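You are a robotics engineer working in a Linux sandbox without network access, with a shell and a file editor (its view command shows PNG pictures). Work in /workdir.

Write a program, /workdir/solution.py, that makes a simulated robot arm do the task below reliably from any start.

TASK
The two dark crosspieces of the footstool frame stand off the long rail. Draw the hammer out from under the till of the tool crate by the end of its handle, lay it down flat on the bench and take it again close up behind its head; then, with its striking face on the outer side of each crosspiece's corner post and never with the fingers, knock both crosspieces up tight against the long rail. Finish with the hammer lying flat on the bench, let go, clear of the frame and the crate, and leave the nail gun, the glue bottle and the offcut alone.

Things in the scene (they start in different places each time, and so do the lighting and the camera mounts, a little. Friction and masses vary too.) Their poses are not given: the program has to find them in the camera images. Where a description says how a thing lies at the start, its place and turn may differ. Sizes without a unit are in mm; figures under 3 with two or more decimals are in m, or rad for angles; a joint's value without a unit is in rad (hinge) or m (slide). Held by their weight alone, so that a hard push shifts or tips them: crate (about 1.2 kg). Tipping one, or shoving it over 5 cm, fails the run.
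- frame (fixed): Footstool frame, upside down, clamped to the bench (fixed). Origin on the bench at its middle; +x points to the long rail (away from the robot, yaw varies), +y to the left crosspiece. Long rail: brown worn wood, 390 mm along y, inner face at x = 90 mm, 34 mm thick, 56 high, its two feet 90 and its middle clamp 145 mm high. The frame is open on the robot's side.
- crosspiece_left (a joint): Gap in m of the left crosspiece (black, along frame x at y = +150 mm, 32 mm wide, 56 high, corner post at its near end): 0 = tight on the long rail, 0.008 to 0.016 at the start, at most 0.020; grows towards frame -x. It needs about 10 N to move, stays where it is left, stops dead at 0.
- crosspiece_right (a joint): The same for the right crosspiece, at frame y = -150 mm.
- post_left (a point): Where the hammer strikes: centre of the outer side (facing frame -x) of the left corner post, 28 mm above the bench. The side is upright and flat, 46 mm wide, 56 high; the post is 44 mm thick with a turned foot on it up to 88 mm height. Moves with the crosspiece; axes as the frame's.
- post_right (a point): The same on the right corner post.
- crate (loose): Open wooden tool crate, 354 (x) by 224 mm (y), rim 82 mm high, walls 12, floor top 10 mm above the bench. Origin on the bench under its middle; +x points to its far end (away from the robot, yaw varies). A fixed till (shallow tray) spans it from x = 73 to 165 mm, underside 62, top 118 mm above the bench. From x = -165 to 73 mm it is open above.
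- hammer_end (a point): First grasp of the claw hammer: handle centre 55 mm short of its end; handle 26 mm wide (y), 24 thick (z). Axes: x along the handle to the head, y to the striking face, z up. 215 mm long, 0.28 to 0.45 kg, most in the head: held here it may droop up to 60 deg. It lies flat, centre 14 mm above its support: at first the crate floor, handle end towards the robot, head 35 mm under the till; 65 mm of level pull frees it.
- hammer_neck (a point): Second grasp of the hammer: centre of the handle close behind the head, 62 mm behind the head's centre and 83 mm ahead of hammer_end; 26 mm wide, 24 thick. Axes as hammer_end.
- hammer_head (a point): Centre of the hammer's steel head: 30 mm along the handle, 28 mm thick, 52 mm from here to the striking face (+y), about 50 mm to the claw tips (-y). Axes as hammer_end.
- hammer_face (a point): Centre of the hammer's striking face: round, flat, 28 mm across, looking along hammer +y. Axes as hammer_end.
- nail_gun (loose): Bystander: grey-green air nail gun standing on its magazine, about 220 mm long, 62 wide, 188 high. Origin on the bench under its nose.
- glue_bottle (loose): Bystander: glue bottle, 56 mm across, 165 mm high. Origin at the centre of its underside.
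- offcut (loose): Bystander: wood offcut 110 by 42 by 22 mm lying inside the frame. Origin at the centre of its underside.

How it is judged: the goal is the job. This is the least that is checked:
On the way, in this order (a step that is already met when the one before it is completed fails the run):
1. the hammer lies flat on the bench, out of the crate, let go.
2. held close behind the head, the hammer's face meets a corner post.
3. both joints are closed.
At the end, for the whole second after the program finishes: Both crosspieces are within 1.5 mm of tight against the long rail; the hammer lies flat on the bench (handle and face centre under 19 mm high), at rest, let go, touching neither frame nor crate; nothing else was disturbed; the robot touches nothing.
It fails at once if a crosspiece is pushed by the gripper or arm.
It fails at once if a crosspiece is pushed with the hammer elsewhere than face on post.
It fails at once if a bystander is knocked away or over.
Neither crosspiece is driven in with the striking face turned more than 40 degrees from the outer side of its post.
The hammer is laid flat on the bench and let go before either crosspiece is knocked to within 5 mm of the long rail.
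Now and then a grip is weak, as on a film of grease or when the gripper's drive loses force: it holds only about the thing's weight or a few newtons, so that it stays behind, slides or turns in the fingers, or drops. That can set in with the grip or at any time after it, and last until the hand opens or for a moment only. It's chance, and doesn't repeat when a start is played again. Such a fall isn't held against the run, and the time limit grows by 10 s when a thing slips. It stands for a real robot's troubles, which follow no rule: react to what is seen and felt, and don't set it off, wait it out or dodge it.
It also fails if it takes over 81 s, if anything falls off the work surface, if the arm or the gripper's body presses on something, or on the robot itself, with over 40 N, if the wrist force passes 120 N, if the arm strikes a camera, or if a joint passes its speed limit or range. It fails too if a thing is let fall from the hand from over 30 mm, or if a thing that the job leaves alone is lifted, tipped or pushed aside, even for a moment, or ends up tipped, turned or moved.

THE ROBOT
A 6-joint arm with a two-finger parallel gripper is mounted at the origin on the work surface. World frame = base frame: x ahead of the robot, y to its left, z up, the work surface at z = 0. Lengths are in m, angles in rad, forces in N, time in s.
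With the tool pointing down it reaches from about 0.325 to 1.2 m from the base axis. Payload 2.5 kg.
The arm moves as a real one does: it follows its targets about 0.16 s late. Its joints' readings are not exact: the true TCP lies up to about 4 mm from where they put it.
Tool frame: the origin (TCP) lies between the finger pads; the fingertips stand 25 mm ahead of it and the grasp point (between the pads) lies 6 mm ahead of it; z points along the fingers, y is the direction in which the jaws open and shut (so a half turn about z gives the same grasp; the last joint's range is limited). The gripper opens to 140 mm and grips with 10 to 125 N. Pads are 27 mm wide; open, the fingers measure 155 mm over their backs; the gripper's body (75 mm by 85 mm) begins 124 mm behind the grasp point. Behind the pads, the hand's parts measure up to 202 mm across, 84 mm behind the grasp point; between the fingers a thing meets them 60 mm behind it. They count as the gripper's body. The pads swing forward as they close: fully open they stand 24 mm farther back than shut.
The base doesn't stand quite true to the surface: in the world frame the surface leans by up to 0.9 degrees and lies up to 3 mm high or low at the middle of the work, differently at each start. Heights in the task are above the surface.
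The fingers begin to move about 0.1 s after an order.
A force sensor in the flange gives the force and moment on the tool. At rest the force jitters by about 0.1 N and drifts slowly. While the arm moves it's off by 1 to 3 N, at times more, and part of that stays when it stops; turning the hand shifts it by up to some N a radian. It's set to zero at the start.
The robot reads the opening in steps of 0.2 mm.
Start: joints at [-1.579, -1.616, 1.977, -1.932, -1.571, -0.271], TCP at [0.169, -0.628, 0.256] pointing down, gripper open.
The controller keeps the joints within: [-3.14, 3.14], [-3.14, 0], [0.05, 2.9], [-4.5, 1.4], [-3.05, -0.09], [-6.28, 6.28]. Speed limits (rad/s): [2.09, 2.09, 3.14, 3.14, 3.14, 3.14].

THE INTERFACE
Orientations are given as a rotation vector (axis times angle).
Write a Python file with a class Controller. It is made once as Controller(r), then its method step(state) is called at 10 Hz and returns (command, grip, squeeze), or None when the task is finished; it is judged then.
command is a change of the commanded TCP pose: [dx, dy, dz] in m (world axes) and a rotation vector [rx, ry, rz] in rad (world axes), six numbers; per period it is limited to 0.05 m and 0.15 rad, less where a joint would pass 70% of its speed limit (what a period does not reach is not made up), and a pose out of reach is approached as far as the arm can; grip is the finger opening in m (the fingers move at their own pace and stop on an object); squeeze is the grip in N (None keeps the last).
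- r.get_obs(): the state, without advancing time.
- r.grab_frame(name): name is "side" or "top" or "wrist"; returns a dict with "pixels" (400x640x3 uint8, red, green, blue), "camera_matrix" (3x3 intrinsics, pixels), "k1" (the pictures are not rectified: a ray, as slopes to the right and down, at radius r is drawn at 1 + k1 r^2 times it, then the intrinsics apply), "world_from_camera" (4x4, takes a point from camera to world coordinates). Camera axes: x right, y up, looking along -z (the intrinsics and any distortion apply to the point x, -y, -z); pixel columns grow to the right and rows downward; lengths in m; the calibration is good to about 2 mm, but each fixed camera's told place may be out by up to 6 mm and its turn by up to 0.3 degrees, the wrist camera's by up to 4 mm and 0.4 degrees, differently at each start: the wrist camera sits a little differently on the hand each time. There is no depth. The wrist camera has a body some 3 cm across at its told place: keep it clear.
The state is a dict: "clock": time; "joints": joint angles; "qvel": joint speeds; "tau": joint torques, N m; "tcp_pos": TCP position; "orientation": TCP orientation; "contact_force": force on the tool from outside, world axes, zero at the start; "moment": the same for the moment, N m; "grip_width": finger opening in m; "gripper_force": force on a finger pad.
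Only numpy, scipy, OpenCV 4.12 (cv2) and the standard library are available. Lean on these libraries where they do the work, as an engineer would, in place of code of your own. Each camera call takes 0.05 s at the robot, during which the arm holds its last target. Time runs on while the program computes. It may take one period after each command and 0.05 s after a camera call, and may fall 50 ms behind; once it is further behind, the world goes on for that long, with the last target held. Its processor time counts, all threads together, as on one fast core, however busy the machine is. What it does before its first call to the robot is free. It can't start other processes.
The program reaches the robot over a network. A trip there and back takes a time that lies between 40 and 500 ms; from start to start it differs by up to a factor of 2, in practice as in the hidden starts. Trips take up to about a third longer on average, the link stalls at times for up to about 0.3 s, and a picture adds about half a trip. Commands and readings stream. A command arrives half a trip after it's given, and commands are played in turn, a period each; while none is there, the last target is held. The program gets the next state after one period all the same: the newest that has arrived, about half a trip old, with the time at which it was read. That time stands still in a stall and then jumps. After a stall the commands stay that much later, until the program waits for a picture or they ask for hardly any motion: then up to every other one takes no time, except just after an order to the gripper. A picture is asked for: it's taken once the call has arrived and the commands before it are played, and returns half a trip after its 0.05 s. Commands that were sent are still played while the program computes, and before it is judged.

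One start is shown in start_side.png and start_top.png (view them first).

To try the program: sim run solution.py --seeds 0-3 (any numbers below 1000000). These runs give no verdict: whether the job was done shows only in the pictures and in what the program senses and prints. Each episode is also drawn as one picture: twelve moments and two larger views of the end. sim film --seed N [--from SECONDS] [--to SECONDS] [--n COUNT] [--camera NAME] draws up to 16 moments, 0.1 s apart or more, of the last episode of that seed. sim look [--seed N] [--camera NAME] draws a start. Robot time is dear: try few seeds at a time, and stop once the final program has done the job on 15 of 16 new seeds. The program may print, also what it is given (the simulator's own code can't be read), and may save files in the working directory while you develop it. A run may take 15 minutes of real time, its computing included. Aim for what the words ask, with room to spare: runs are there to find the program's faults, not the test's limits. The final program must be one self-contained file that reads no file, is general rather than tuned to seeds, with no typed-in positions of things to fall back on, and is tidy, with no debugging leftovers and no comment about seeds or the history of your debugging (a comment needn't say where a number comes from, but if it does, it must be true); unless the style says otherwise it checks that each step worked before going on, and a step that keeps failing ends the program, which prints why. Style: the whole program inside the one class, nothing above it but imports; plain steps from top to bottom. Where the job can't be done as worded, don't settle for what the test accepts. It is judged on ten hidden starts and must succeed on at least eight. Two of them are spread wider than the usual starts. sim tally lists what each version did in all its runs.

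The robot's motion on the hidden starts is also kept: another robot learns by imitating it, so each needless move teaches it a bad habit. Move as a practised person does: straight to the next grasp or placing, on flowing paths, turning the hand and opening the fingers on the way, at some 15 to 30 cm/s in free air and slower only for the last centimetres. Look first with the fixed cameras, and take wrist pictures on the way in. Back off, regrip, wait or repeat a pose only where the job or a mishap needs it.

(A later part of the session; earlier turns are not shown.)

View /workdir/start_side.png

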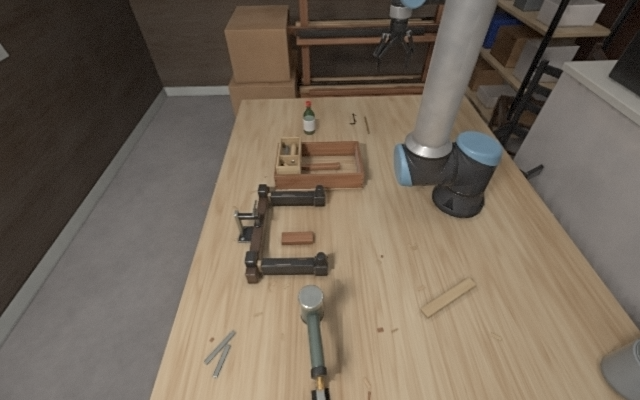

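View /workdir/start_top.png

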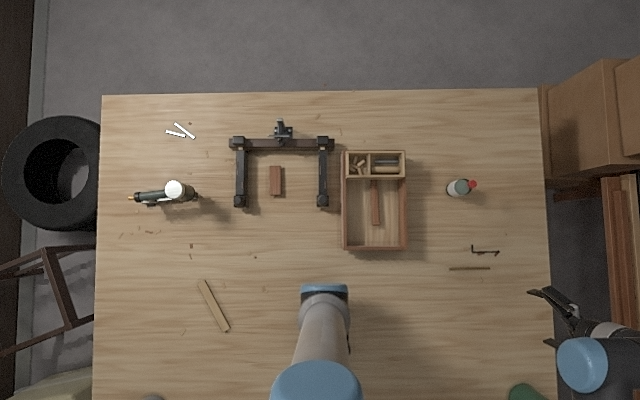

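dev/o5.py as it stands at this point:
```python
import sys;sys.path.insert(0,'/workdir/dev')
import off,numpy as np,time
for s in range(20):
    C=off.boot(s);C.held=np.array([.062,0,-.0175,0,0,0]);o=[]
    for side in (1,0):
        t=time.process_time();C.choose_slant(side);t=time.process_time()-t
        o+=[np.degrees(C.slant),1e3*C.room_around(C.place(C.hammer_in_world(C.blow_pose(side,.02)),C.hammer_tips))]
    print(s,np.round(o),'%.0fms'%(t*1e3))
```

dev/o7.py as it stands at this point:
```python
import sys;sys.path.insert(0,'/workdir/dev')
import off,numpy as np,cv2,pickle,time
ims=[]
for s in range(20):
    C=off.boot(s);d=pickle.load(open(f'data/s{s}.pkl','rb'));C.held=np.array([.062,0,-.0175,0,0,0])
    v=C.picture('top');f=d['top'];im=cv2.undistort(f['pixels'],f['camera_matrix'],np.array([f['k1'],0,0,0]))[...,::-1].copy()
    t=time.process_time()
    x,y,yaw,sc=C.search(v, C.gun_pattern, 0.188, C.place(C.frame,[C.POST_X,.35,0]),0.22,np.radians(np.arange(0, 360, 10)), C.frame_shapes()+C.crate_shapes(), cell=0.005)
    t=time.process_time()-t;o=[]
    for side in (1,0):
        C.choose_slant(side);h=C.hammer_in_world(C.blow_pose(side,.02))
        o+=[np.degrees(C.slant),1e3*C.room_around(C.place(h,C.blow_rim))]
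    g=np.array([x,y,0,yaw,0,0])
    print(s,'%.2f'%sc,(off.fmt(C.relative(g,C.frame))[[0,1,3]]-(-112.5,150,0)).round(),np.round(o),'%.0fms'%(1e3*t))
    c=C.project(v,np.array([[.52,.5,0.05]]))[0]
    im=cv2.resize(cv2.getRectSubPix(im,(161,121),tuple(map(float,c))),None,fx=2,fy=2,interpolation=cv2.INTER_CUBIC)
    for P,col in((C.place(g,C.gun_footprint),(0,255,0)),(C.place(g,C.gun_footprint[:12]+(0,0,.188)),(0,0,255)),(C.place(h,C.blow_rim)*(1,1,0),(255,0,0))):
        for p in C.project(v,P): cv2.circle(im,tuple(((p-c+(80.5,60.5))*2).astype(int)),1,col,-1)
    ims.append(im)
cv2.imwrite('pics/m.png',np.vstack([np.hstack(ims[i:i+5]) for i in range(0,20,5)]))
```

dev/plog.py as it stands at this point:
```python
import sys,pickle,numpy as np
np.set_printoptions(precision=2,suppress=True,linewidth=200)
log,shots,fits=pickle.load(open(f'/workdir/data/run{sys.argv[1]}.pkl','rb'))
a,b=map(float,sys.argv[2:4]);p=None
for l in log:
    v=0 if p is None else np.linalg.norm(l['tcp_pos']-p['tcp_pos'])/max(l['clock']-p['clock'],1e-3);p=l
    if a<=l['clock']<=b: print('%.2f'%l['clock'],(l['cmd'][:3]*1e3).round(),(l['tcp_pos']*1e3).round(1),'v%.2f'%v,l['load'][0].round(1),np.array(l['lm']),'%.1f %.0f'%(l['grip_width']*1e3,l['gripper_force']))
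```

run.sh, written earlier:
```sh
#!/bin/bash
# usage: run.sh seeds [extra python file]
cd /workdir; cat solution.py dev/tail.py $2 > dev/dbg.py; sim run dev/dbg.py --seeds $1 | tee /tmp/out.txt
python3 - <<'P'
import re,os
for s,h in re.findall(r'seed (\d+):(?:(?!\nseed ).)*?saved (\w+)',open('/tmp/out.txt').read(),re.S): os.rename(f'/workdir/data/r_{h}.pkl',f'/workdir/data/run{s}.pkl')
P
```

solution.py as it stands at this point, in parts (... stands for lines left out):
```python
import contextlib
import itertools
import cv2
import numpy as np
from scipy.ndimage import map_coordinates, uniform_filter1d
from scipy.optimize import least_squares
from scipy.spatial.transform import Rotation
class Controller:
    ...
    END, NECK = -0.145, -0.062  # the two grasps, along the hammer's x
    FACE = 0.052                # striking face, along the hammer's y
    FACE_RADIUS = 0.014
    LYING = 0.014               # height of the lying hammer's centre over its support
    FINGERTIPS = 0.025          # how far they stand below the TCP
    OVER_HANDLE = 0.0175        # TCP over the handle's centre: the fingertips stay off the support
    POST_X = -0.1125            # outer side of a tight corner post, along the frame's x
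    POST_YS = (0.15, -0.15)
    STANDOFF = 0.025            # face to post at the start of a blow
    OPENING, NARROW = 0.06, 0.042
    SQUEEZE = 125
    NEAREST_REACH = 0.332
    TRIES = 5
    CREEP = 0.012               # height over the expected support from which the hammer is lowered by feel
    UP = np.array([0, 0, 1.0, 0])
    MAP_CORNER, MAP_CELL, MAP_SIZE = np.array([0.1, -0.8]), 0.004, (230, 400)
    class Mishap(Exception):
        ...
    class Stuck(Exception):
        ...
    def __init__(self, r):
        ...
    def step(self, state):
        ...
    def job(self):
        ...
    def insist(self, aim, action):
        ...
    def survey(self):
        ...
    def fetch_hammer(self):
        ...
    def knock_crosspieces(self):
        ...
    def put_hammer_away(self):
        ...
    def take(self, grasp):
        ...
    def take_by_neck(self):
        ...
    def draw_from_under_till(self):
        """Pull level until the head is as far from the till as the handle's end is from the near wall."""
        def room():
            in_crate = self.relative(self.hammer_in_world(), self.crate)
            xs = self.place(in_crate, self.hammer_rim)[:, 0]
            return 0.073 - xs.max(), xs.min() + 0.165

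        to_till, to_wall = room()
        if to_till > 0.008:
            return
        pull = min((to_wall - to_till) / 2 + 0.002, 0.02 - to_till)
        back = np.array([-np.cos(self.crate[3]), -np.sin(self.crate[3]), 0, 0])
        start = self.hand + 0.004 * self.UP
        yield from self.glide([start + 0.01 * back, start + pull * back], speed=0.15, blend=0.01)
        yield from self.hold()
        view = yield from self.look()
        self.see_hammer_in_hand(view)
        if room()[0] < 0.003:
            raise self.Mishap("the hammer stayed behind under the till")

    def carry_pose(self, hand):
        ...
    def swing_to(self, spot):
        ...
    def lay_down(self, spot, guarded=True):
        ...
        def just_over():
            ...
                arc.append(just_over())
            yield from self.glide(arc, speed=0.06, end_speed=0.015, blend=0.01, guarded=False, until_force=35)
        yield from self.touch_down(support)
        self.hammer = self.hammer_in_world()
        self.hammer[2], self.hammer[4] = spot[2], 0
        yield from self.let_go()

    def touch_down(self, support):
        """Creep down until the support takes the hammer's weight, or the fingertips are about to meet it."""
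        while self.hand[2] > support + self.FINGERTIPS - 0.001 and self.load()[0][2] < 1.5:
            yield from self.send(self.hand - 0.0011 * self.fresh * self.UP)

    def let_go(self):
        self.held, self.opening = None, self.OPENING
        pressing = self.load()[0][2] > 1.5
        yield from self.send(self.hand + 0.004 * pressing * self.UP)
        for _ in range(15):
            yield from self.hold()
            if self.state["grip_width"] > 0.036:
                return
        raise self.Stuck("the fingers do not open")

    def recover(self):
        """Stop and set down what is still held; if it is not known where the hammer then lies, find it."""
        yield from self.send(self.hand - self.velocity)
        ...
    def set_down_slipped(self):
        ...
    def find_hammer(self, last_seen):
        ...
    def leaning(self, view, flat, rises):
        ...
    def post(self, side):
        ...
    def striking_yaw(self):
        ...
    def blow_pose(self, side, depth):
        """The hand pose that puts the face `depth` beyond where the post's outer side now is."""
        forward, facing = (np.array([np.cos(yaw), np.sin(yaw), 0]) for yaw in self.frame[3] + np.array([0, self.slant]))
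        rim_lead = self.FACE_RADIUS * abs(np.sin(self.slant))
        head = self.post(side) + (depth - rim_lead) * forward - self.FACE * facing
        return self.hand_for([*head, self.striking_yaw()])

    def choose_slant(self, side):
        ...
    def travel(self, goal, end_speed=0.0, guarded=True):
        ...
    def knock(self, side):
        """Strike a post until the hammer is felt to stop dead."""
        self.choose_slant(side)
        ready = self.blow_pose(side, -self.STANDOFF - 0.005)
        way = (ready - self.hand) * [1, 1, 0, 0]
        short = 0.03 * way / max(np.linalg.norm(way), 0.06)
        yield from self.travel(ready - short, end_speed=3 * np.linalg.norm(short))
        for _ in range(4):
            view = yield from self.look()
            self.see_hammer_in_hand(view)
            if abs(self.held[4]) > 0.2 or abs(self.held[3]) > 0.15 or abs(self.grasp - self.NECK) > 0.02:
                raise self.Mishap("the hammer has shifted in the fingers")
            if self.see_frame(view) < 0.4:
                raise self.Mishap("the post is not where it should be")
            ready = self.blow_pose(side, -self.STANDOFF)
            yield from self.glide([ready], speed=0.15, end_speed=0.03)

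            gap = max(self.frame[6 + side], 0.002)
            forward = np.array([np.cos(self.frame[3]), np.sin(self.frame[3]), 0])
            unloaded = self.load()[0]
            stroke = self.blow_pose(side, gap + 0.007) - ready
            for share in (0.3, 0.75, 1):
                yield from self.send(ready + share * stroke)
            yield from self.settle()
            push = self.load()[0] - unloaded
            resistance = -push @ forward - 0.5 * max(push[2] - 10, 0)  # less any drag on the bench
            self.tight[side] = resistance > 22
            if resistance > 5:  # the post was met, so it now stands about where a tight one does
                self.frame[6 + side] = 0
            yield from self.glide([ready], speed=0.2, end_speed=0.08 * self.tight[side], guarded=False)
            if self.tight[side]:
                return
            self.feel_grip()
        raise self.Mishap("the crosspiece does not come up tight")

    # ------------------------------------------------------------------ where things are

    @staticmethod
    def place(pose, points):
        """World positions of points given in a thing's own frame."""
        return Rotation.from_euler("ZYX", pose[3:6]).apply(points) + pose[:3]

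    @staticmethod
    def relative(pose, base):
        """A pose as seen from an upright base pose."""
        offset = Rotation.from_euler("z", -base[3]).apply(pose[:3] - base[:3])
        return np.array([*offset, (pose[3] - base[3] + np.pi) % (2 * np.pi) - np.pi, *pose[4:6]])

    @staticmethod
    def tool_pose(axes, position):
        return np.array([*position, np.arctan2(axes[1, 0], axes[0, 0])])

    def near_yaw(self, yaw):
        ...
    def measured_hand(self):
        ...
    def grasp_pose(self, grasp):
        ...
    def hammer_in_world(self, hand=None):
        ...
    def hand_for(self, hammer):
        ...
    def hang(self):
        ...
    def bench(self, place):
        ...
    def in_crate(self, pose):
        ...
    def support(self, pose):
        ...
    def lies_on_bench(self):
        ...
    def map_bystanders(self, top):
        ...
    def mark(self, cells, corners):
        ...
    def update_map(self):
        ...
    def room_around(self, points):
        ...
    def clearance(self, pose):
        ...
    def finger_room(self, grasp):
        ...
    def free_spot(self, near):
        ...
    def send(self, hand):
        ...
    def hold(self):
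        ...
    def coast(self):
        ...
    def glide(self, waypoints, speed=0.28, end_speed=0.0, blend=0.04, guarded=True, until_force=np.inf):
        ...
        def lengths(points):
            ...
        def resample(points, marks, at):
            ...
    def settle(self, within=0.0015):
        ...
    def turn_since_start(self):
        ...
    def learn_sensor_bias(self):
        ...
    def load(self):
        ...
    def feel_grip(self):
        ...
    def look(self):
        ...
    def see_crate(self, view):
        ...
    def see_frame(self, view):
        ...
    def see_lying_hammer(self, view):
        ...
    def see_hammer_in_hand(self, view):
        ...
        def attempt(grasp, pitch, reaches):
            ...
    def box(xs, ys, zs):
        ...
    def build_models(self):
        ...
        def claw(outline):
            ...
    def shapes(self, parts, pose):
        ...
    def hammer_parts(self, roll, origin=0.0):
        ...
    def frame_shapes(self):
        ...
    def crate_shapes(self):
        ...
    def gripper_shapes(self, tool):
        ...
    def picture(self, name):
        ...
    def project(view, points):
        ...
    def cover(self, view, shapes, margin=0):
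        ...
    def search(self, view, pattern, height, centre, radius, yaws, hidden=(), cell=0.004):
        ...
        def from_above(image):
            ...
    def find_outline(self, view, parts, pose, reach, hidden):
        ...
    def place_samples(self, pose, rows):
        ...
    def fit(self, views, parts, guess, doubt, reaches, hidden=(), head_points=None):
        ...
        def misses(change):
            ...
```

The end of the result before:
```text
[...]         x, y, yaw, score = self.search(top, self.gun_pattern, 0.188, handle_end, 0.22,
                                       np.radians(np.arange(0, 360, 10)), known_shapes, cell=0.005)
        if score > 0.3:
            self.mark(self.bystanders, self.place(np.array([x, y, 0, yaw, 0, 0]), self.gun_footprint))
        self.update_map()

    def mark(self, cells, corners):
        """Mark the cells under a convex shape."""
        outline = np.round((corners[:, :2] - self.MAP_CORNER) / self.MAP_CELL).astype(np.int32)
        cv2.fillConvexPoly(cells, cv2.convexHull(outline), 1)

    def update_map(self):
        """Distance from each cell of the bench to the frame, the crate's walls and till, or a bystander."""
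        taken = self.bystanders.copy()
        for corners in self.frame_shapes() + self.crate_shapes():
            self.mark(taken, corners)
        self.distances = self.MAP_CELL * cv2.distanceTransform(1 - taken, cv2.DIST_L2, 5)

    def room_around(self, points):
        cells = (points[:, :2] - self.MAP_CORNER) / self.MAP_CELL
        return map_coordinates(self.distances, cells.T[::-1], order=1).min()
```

```bash
cd /workdir && python3 - <<'P'
s=open('solution.py').read()
s=s.replace('''        forward, facing = (np.array([np.cos(yaw), np.sin(yaw), 0]) for yaw in self.frame[3] + np.array([0, self.slant]))
''','''        forward, facing = self.heading(self.frame[3]), self.heading(self.frame[3] + self.slant)
''')
s=s.replace('''            forward = np.array([np.cos(self.frame[3]), np.sin(self.frame[3]), 0])
''','')
s=s.replace('-push @ forward - 0.5','-push @ self.heading(self.frame[3]) - 0.5')
s=s.replace('''back = np.array([-np.cos(self.crate[3]), -np.sin(self.crate[3]), 0, 0])''','''back = np.r_[-self.heading(self.crate[3]), 0]''')
s=s.replace('''    @staticmethod
    def tool_pose(''','''    @staticmethod
    def heading(yaw):
        return np.array([np.cos(yaw), np.sin(yaw), 0])

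    @staticmethod
    def tool_pose(''')
open('solution.py','w').write(s)
print([(i+1,len(l)) for i,l in enumerate(s.split('\n')) if len(l)>120])
P
python3 dev/o5.py 2>&1 | tail -1; python3 dev/o7.py | tail -1; sim run solution.py --seeds 100-103
```

```text
[]
AttributeError: 'Controller' object has no attribute 'hammer_tips'. Did you mean: 'hammer_rim'?
19 0.52 [ 47.  93. -96.] [ 0. 55. 20. 28.] 28ms
seed 100: ran (22.66 s, 0.17 s of it while the program computed)
  peaks (forces smoothed over 0.04 s; joint_speed as a share of its limit): {'wrist_N': 42.08, 'joint_speed': 0.44}
  printed:
    Done: both crosspieces are tight and the hammer lies on the bench.
seed 101: ran (26.12 s, 0.1 s of it while the program computed)
  peaks (forces smoothed over 0.04 s; joint_speed as a share of its limit): {'wrist_N': 35.61, 'joint_speed': 0.47}
  printed:
    Done: both crosspieces are tight and the hammer lies on the bench.
seed 102: ran (22.46 s, 0.07 s of it while the program computed)
  peaks (forces smoothed over 0.04 s; joint_speed as a share of its limit): {'wrist_N': 43.6, 'joint_speed': 0.46}
  printed:
    Done: both crosspieces are tight and the hammer lies on the bench.
seed 103: ran (23.4 s, 0.12 s of it while the program computed)
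  peaks (forces smoothed over 0.04 s; joint_speed as a share of its limit): {'wrist_N': 98.79, 'joint_speed': 0.39}
  printed:
    Done: both crosspieces are tight and the hammer lies on the bench.
seed 100 drawn, picture: /workdir/pics/film_49_100.png
seed 101 drawn, picture: /workdir/pics/film_49_101.png
seed 102 drawn, picture: /workdir/pics/film_49_102.png
seed 103 drawn, picture: /workdir/pics/film_49_103.png
4 run
```

```bash
cd /workdir && dev/run.sh 103 2>&1 | cut -c1-200; python3 - <<'P'
import pickle,numpy as np,subprocess
log,_,_=pickle.load(open(f'/workdir/data/run103.pkl','rb'))
f=np.array([np.linalg.norm(l['contact_force']) for l in log]);t=log[f.argmax()]['clock']
print(subprocess.run(['python3','dev/plog.py','103',str(t-1.8),str(t+.6)],capture_output=True,text=True).stdout)
P
```

View /workdir/pics/film_49_103.png

```text
seed 103: ran (23.35 s, 0.05 s of it while the program computed)
  peaks (forces smoothed over 0.04 s; joint_speed as a share of its limit): {'wrist_N': 64.13, 'joint_speed': 0.39}
  printed:
    0.0 frame q=0.92 n=196 [631.3 191.4  -1.5  17.8  -0.   -0.   11.6  12.1] d [-0.7  5.4 -1.5  1.8 -0.  -0.  -0.4  0.1] 80ms
    0.0 frame q=0.93 n=105 [632.8 191.   -2.   17.9  -0.   -0.    8.1   9.3] d [ 1.5 -0.3 -0.4  0.1 -0.  -0.  -3.5 -2.8] 28ms
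    0.0 crate q=0.77 n=202 [ 581.4 -263.3    0.3   -0.4   -0.     0. ] d [-2.6 -5.3  0.3 -0.4 -0.   0. ] 56ms
    saved a1828d
    3.4 crate q=0.88 n=112 [ 579.8 -273.9   -1.1   -0.5    0.     0. ] d [ -1.6 -10.6  -1.3  -0.    0.    0. ] 32ms
    3.5 hammer q=1.00 n=75 [ 689.5 -277.8   22.9    2.4   -0.     0. ] d [ 1.7 -3.  -0.  -0.2 -0.   0. ] 28ms
    6.0 hammer* q=0.82 n=163 [ 480.5 -284.5   26.5    2.7   -0.5    0.1] d [-1.4 -1.4 -0.2  0.3 -0.5  0.1] 32ms
    7.0 hammer* q=0.77 n=161 [ 478.4 -284.9  100.3    2.7   -1.     0.2] d [-0.2 -0.2 -0.2 -0.  -1.   0.1] 34ms
    9.4 hammer* q=0.78 n=163 [439.5 106.5 120.  -71.8   0.4   0.2] d [ 0.7  0.1  0.1 -0.2  0.4  0. ] 21ms
    9.4 tops q=0.59 n=113 [625.8 184.9  -0.6  17.7  -0.   -0.   10.   10. ] d [-5.5 -6.4  0.1 -0.1 -0.  -0.   0.   0. ] 44ms
    touch after 15.4 mm creep, actual 12.8; held [143.5  -0.4 -17.5] [ 0.2 -0.   0.2] bench felt -1.5 model -0.8
    12.6 hammer q=0.92 n=197 [477.3 -16.2  12.  -72.2  -0.    0.2] d [-6.1  0.  -1.2 -2.9 -0.   0. ] 44ms
    14.2 hammer* q=0.96 n=123 [456.9  42.1  19.2 -72.3   2.    0.3] d [-1.   0.2 -0.1 -0.1  2.   0. ] 16ms
    14.2 tops q=0.82 n=123 [625.6 184.3  -1.6  17.7  -0.   -0.   10.   10. ] d [-0.3 -0.7 -0.1 -0.1 -0.   0.   0.   0. ] 36ms
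    15.1 settled load [-25.   -9.6   0.4] gaps [10. 10.]
    17.1 hammer* q=0.94 n=120 [383.7 273.2  25.3 -72.8   3.3   0.3] d [-0.1 -0.2 -0.6 -0.5  3.3 -0. ] 27ms
    17.1 tops q=0.83 n=118 [628.  184.1  -2.   17.6  -0.   -0.   10.    0. ] d [ 2.5 -0.2 -0.1 -0.1  0.  -0.  -0.   0. ] 48ms
    18.1 settled load [-32.8  -9.4   1.9] gaps [10.  0.]
    touch after 11.0 mm creep, actual 5.8; held [ 61.5  -1.7 -17.5] [-0.6 -0.   0.3] bench felt 4.2 model -2.0
    21.5 hammer q=0.98 n=138 [396.  267.4  11.3 -71.5   0.    0.3] d [-4.6 -3.5 -0.7 -2.   0.   0. ] 32ms
    Done: both crosspieces are tight and the hammer lies on the bench.
seed 103 drawn, picture: /workdir/pics/film_50_103.png
1 run
18.43 [383. 328.  44.] [410.2 337.1  40.7] v0.00 [-34.2 -10.3   2.6] [] 19.0 131
18.52 [375. 326.  44.] [410.1 337.1  40.7] v0.00 [-31.3 -10.3   1.6] [] 19.0 130
18.62 [375. 326.  42.] [409.2 336.6  41.1] v0.01 [-17.7  -8.7  -3.9] [] 18.9 129
18.73 [375. 326.  40.] [406.9 336.   42.5] v0.03 [ 1.3  0.7 -2.3] [] 18.9 129
18.82 [375. 326.  39.] [400.  333.8  43.4] v0.07 [ 0.3  0.5 -2.8] [] 18.9 129
18.93 [375. 326.  38.] [389.8 330.6  43.4] v0.11 [-1.   0.3 -3.9] [] 18.9 129
19.02 [375. 326.  37.] [380.9 327.8  43.2] v0.09 [-1.5 -0.4 -3. ] [] 18.9 129
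19.12 [375. 326.  36.] [376.7 326.5  42.2] v0.05 [ 0.2  0.4 -3. ] [] 18.9 129
19.23 [375. 326.  35.] [375.3 326.   41. ] v0.02 [ 0.1  0.2 -2.5] [] 18.9 129
19.32 [375. 326.  34.] [374.9 325.9  39.8] v0.01 [-0.4  0.5 -2.3] [] 18.9 129
19.43 [375. 326.  33.] [374.8 325.8  38.7] v0.01 [-0.2  0.1 -2.9] [] 18.9 129
19.52 [375. 326.  32.] [374.7 325.8  37.7] v0.01 [-0.2 -0.4 -2.9] [] 18.9 129
19.62 [375. 326.  31.] [374.8 325.8  36.5] v0.01 [-0.7  0.1  0.4] [] 18.9 129
19.73 [375. 326.  35.] [375.1 325.9  35.7] v0.01 [-2.3  0.6  7.3] [] 18.9 130
19.82 [375. 326.  35.] [375.5 326.1  35. ] v0.01 [-3.8  0.1 14.4] [] 18.9 130
19.93 [375. 326.  35.] [375.9 326.2  34.2] v0.01 [-9.5 -1.8 33.1] [] 18.9 132
20.02 [375. 326.  35.] [376.9 326.5  34. ] v0.01 [-13.9  -4.8  55.8] [] 19.0 134
20.12 [375. 326.  35.] [377.7 326.8  34. ] v0.01 [-13.2  -4.6  56.2] [] 19.0 135
20.22 [375. 326.  38.] [375.7 326.1  33.5] v0.02 [-0.9 -1.  -1.5] [] 37.2 0
20.32 [375. 326.  48.] [375.  325.9  34. ] v0.01 [ 0.2 -0.3 -0.5] [] 59.5 0
20.43 [375. 326.  63.] [375.  325.9  34.4] v0.00 [ 0.3 -0.2 -0.6] [] 60.0 0
20.52 [375. 326.  85.] [375.  325.9  34.4] v0.00 [ 0.4 -0.4 -0.7] [] 60.0 0
20.62 [375. 326. 106.] [374.9 325.8  34.7] v0.00 [ 0.4 -0.1 -1.3] [] 60.0 0
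20.73 [375. 326. 121.] [374.8 325.8  37.2] v0.02 [ 0.2  0.1 -1. ] [] 60.0 0
```

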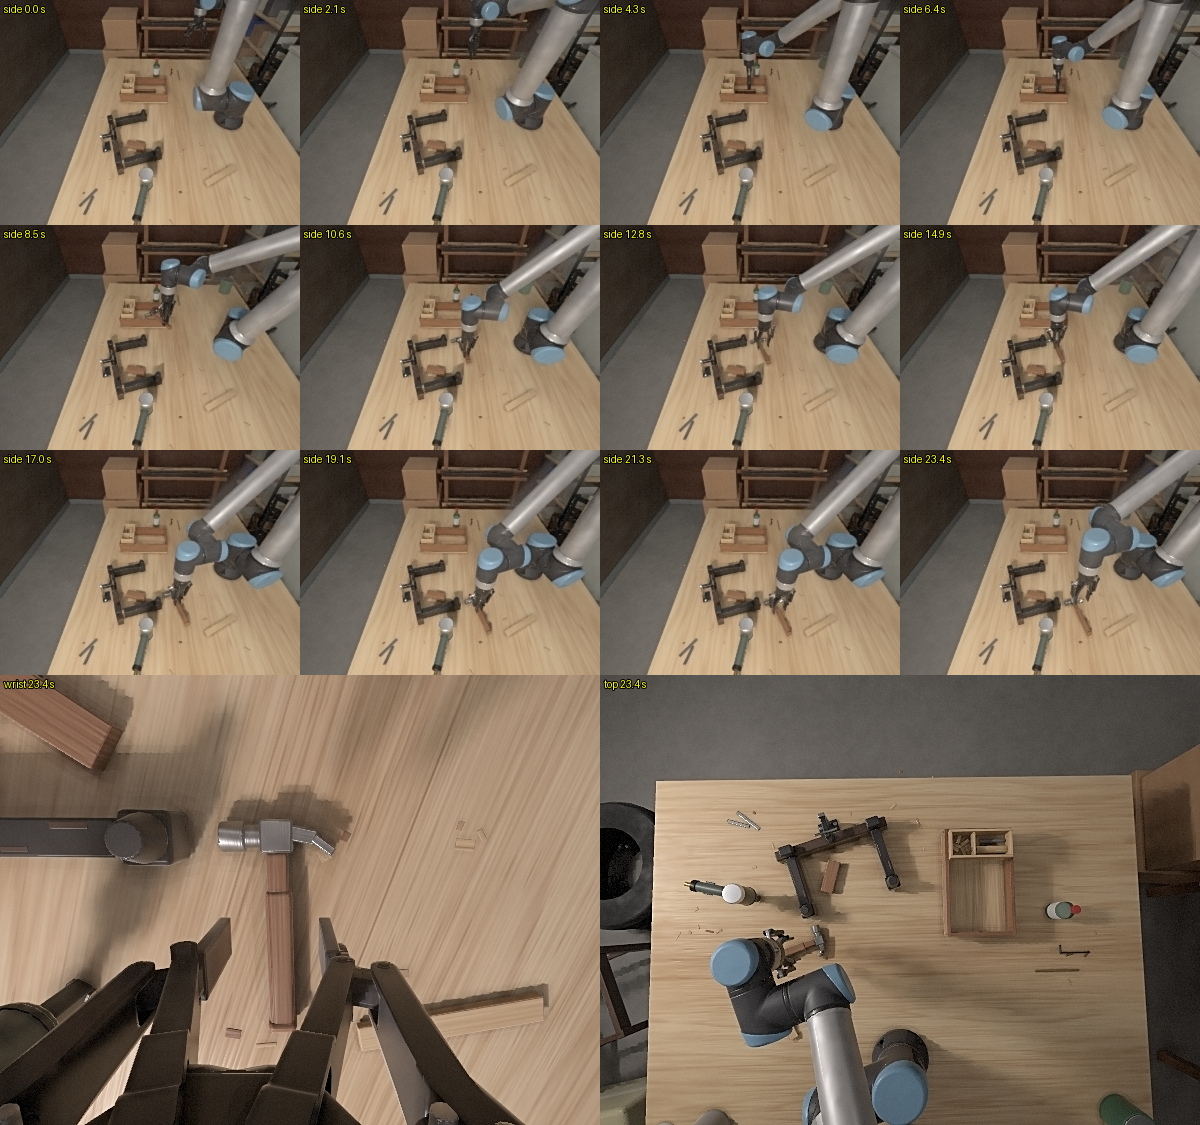

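```bash
cd /workdir && python3 - <<'P'
s=open('solution.py').read()
old=s[s.index('    def touch_down'):s.index('    def let_go')]
new='''    def touch_down(self, support):
        """Creep down until the support takes the hammer's weight, or the fingertips are about to meet it.

        The target stays close to the measured height, so that a slow link cannot make the hand press hard.
        """
        for _ in range(60):
            if self.load()[0][2] > 1.5 or self.hand[2] < support + self.FINGERTIPS - 0.001:
                return
            lead = self.state["tcp_pos"][2] - self.hand[2]
            yield from self.send(self.hand - np.clip(0.0032 - lead, 0, 0.0013) * self.UP)
        raise self.Stuck("the hand does not come down to the bench")

'''
s=s.replace(old,new)
open('solution.py','w').write(s)
P
dev/run.sh 103,19 2>&1 | cut -c1-200 | grep -v ' q='; python3 dev/plog.py 103 9.4 12.6;  python3 dev/plog.py 103 18.3 21.5
```

```text
seed 103: ran (23.85 s, 0.08 s of it while the program computed)
  peaks (forces smoothed over 0.04 s; joint_speed as a share of its limit): {'wrist_N': 44.89, 'joint_speed': 0.38}
  printed:
    saved a1828d
    touch after 15.0 mm creep, actual 12.7; held [143.5   0.6 -17.5] [ 0.5 -0.   0.2] bench felt -1.5 model -0.8
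    15.4 settled load [-25.9 -10.    0.6] gaps [10. 10.]
    18.5 settled load [-32.8 -10.3   2.9] gaps [10.  0.]
    touch after 13.9 mm creep, actual 11.2; held [ 61.6  -0.9 -17.5] [ 0.1 -0.   0.3] bench felt -1.1 model -1.9
    Done: both crosspieces are tight and the hammer lies on the bench.
seed 19: ran (26.82 s, 0.09 s of it while the program computed)
  peaks (forces smoothed over 0.04 s; joint_speed as a share of its limit): {'wrist_N': 50.56, 'joint_speed': 0.49}
  printed:
    saved 0c3f40
    touch after 12.5 mm creep, actual 10.1; held [141.7   1.3 -17.5] [-0.7 -0.   0. ] bench felt 1.5 model -0.4
    14.8 s, trying to knock the crosspieces tight: the handle has slid in the fingers
    15.1 settled load [ 0.8  0.4 -2.7] gaps [13.8 12.7]
    touch after 0.0 mm creep, actual -2.7; held [ 60.5   1.6 -17.5] [-0.8 -0.   0. ] bench felt 15.8 model 1.1
    18.7 settled load [-29.2   3.3   2. ] gaps [13.8 12.7]
    21.7 settled load [-29.4   6.    0.5] gaps [13.8  0. ]
    touch after 11.9 mm creep, actual 9.1; held [ 61.2   2.5 -17.5] [-0.7  0.   0.1] bench felt 4.6 model 1.7
    Done: both crosspieces are tight and the hammer lies on the bench.
seed 19 drawn, picture: /workdir/pics/film_52_19.png
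seed 103 drawn, picture: /workdir/pics/film_52_103.png
2 run
9.40 [438. 124. 102.] [439.5 121.2 124.4] v0.12 [-0.4  0.6 -4.1] [0.46] 20.0 122
9.50 [435. 122.  87.] [439.8 123.1 121.2] v0.04 [ 0.  -0.7 -2.4] [0.31] 20.0 122
9.59 [433. 121.  69.] [439.6 124.4 114.8] v0.07 [-0.8 -0.1 -2.2] [0.42] 20.0 122
9.70 [432. 121.  56.] [437.9 124.  103.6] v0.10 [ 0.5  1.3 -1.6] [0.37] 20.0 122
9.79 [432. 121.  47.] [435.9 122.8  90.8] v0.14 [-0.7 -0.1 -1.8] [0.35] 20.0 122
9.89 [432. 121.  43.] [433.9 121.7  75.6] v0.15 [-0.1  0.6 -2.7] [0.38] 20.0 122
10.00 [432. 121.  43.] [432.7 121.1  61. ] v0.13 [ 0.7 -0.4 -3.1] [0.38] 20.0 122
10.09 [432. 121.  43.] [432.4 120.9  51.9] v0.10 [ 0.1  0.  -3.4] [0.38] 20.0 122
10.20 [432. 121.  42.] [432.  120.9  45.5] v0.06 [-0.9 -0.2 -3.1] [0.38] 20.0 122
10.29 [432. 121.  41.] [432.1 120.9  43.5] v0.02 [ 0.2  0.2 -3. ] [0.38] 20.0 122
10.40 [432. 121.  40.] [432.1 120.9  42.7] v0.01 [-0.3  0.5 -2.7] [0.38] 20.0 122
10.50 [432. 121.  39.] [432.2 120.9  42.1] v0.01 [ 0.1 -0.2 -3. ] [0.38] 20.0 122
10.60 [432. 121.  38.] [432.2 120.9  41.1] v0.01 [-0.2 -0.1 -2.8] [0.38] 20.0 122
10.70 [432. 121.  37.] [432.2 120.9  40. ] v0.01 [ 0.2  0.3 -2.9] [0.38] 20.0 122
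10.80 [432. 121.  36.] [432.2 120.9  39. ] v0.01 [-0.9  0.2 -3. ] [0.38] 20.0 122
10.90 [432. 121.  35.] [432.2 120.9  38. ] v0.01 [ 0.3 -0.2 -2.7] [0.38] 20.0 122
11.00 [432. 121.  34.] [432.2 120.9  37. ] v0.01 [-0.4  0.  -2.9] [0.38] 20.0 122
11.10 [432. 121.  33.] [432.2 120.9  35.9] v0.01 [-0.2 -0.3 -2.7] [0.38] 20.0 122
11.20 [432. 121.  32.] [432.2 120.9  35. ] v0.01 [-0.4  0.1 -2.7] [0.38] 20.0 122
11.30 [432. 121.  31.] [432.2 120.9  33.9] v0.01 [ 0.1 -0.1 -2.5] [0.38] 20.0 122
11.40 [432. 121.  30.] [432.2 120.9  32.9] v0.01 [-0.3  0.5 -2.4] [0.38] 20.0 122
11.49 [432. 121.  29.] [432.2 120.9  32. ] v0.01 [-0.3  0.1 -2.8] [0.38] 20.0 122
11.60 [432. 121.  28.] [432.2 120.9  30.9] v0.01 [-0.7  0.2 -1.7] [0.38] 20.0 122
11.70 [432. 121.  32.] [432.4 120.8  30. ] v0.01 [-3.6  0.7  8.2] [0.38] 20.0 123
11.80 [432. 121.  32.] [433.3 120.8  29.8] v0.01 [-7.3  2.3 27.3] [0.38] 20.0 125
11.90 [432. 121.  32.] [433.6 120.8  29.8] v0.00 [-0.1 -1.7 -0.3] [0.38] 22.8 70
11.99 [433. 118.  33.] [432.5 120.8  30.4] v0.01 [-0.  -0.5 -0.1] [0.38] 44.4 0
12.10 [435. 112.  36.] [432.5 120.8  31.3] v0.01 [ 0.2 -0.2 -0.5] [0.38] 60.0 0
12.20 [438. 102.  42.] [432.6 120.4  31.8] v0.01 [-0.1  0.5 -0.3] [0.38] 60.0 0
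12.30 [442.  89.  49.] [433.2 118.1  33.1] v0.03 [-0.6  0.7 -0.9] [0.38] 60.0 0
12.40 [446.  78.  54.] [434.8 113.   35.8] v0.06 [-0.2  1.5 -1.1] [0.38] 60.0 0
12.50 [448.  70.  59.] [437.5 104.5  40.3] v0.10 [-0.4  1.8 -1.6] [0.38] 60.0 0
12.60 [450.  65.  61.] [441.1  93.4  46.2] v0.13 [-0.2  0.4 -0.7] [0.38] 60.0 0
18.43 [415. 339.  44.] [410.1 337.1  41. ] v0.03 [-31.9  -9.8   2.2] [] 19.8 125
18.52 [412. 338.  44.] [410.1 337.1  40.8] v0.00 [-32.8 -10.3   2.9] [] 19.8 125
18.62 [405. 336.  44.] [410.2 337.1  40.8] v0.00 [-33.6 -10.2   3.1] [] 19.8 125
18.73 [395. 332.  44.] [410.1 337.1  40.8] v0.00 [-30.7 -10.1   2.1] [] 19.8 125
18.82 [383. 328.  44.] [409.2 336.7  41.3] v0.01 [-16.   -7.4  -5. ] [] 19.8 124
18.93 [375. 326.  44.] [407.  336.1  42.8] v0.03 [ 0.6  0.6 -3.2] [] 19.8 124
19.02 [375. 326.  42.] [399.9 333.8  43.5] v0.08 [ 0.   0.1 -3.2] [] 19.8 124
19.12 [375. 326.  40.] [389.6 330.6  43.5] v0.11 [ 0.4  0.2 -2.9] [] 19.8 124
19.23 [375. 326.  40.] [380.7 327.8  43.3] v0.09 [-1.2 -0.2 -2.7] [] 19.8 124
19.32 [375. 326.  39.] [376.5 326.5  42.2] v0.05 [-0.6  0.7 -2.8] [] 19.8 124
19.43 [375. 326.  38.] [375.1 326.   41. ] v0.02 [-0.   0.1 -3.4] [] 19.8 124
19.52 [375. 326.  37.] [374.7 325.9  40.3] v0.01 [ 0.  -0.3 -3.1] [] 19.8 124
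19.62 [375. 326.  36.] [374.6 325.8  39.4] v0.01 [ 0.3 -0.1 -3.3] [] 19.8 124
19.73 [375. 326.  35.] [374.6 325.8  38.3] v0.01 [ 0.4  0.4 -3.3] [] 19.8 124
19.82 [375. 326.  34.] [374.5 325.8  37.4] v0.01 [ 0.5 -0.2 -3. ] [] 19.8 124
19.93 [375. 326.  33.] [374.5 325.8  36.5] v0.01 [ 0.3  0.  -2.7] [] 19.8 124
20.02 [375. 326.  32.] [374.5 325.8  35.5] v0.01 [ 0.2  0.  -2.6] [] 19.8 124
20.12 [375. 326.  31.] [374.5 325.8  34.6] v0.01 [ 0.3 -0.2 -2.9] [] 19.8 124
20.22 [375. 326.  31.] [374.5 325.8  33.7] v0.01 [-0.2 -0.9 -3.4] [] 19.8 124
20.32 [375. 326.  30.] [374.5 325.8  32.7] v0.01 [ 0.2 -0.3 -3.1] [] 19.8 124
20.43 [375. 326.  29.] [374.5 325.8  31.8] v0.01 [ 0.3 -0.2 -3.1] [] 19.8 124
20.52 [375. 326.  28.] [374.5 325.8  30.9] v0.01 [ 0.3 -0.4 -2.8] [] 19.8 124
20.62 [375. 326.  32.] [375.  326.   30.4] v0.01 [-4.3 -2.  16.3] [] 19.8 126
20.73 [375. 326.  32.] [375.9 326.4  30.2] v0.01 [-9.3 -4.2 38.9] [] 19.8 129
20.82 [375. 326.  32.] [376.6 326.6  30.3] v0.01 [-7.8 -2.9 35.1] [] 19.8 128
20.93 [375. 326.  36.] [374.9 326.   30.3] v0.02 [-0.1 -0.2 -0.3] [] 40.2 0
21.02 [375. 326.  45.] [374.8 325.9  31.2] v0.01 [-0.1 -0.2  0.4] [] 59.7 0
21.12 [375. 326.  61.] [374.8 325.9  31.8] v0.01 [-0.5  0.2 -0.5] [] 60.0 0
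21.23 [375. 326.  82.] [374.6 325.8  34.3] v0.03 [ 0.5 -0.4 -1.3] [] 60.0 0
21.32 [375. 326. 103.] [374.6 325.8  40.3] v0.07 [ 0.2 -0.4 -2.4] [] 60.0 0
21.43 [375. 326. 118.] [374.7 325.8  53. ] v0.12 [ 0.3 -1.1 -1.4] [] 60.0 0
```

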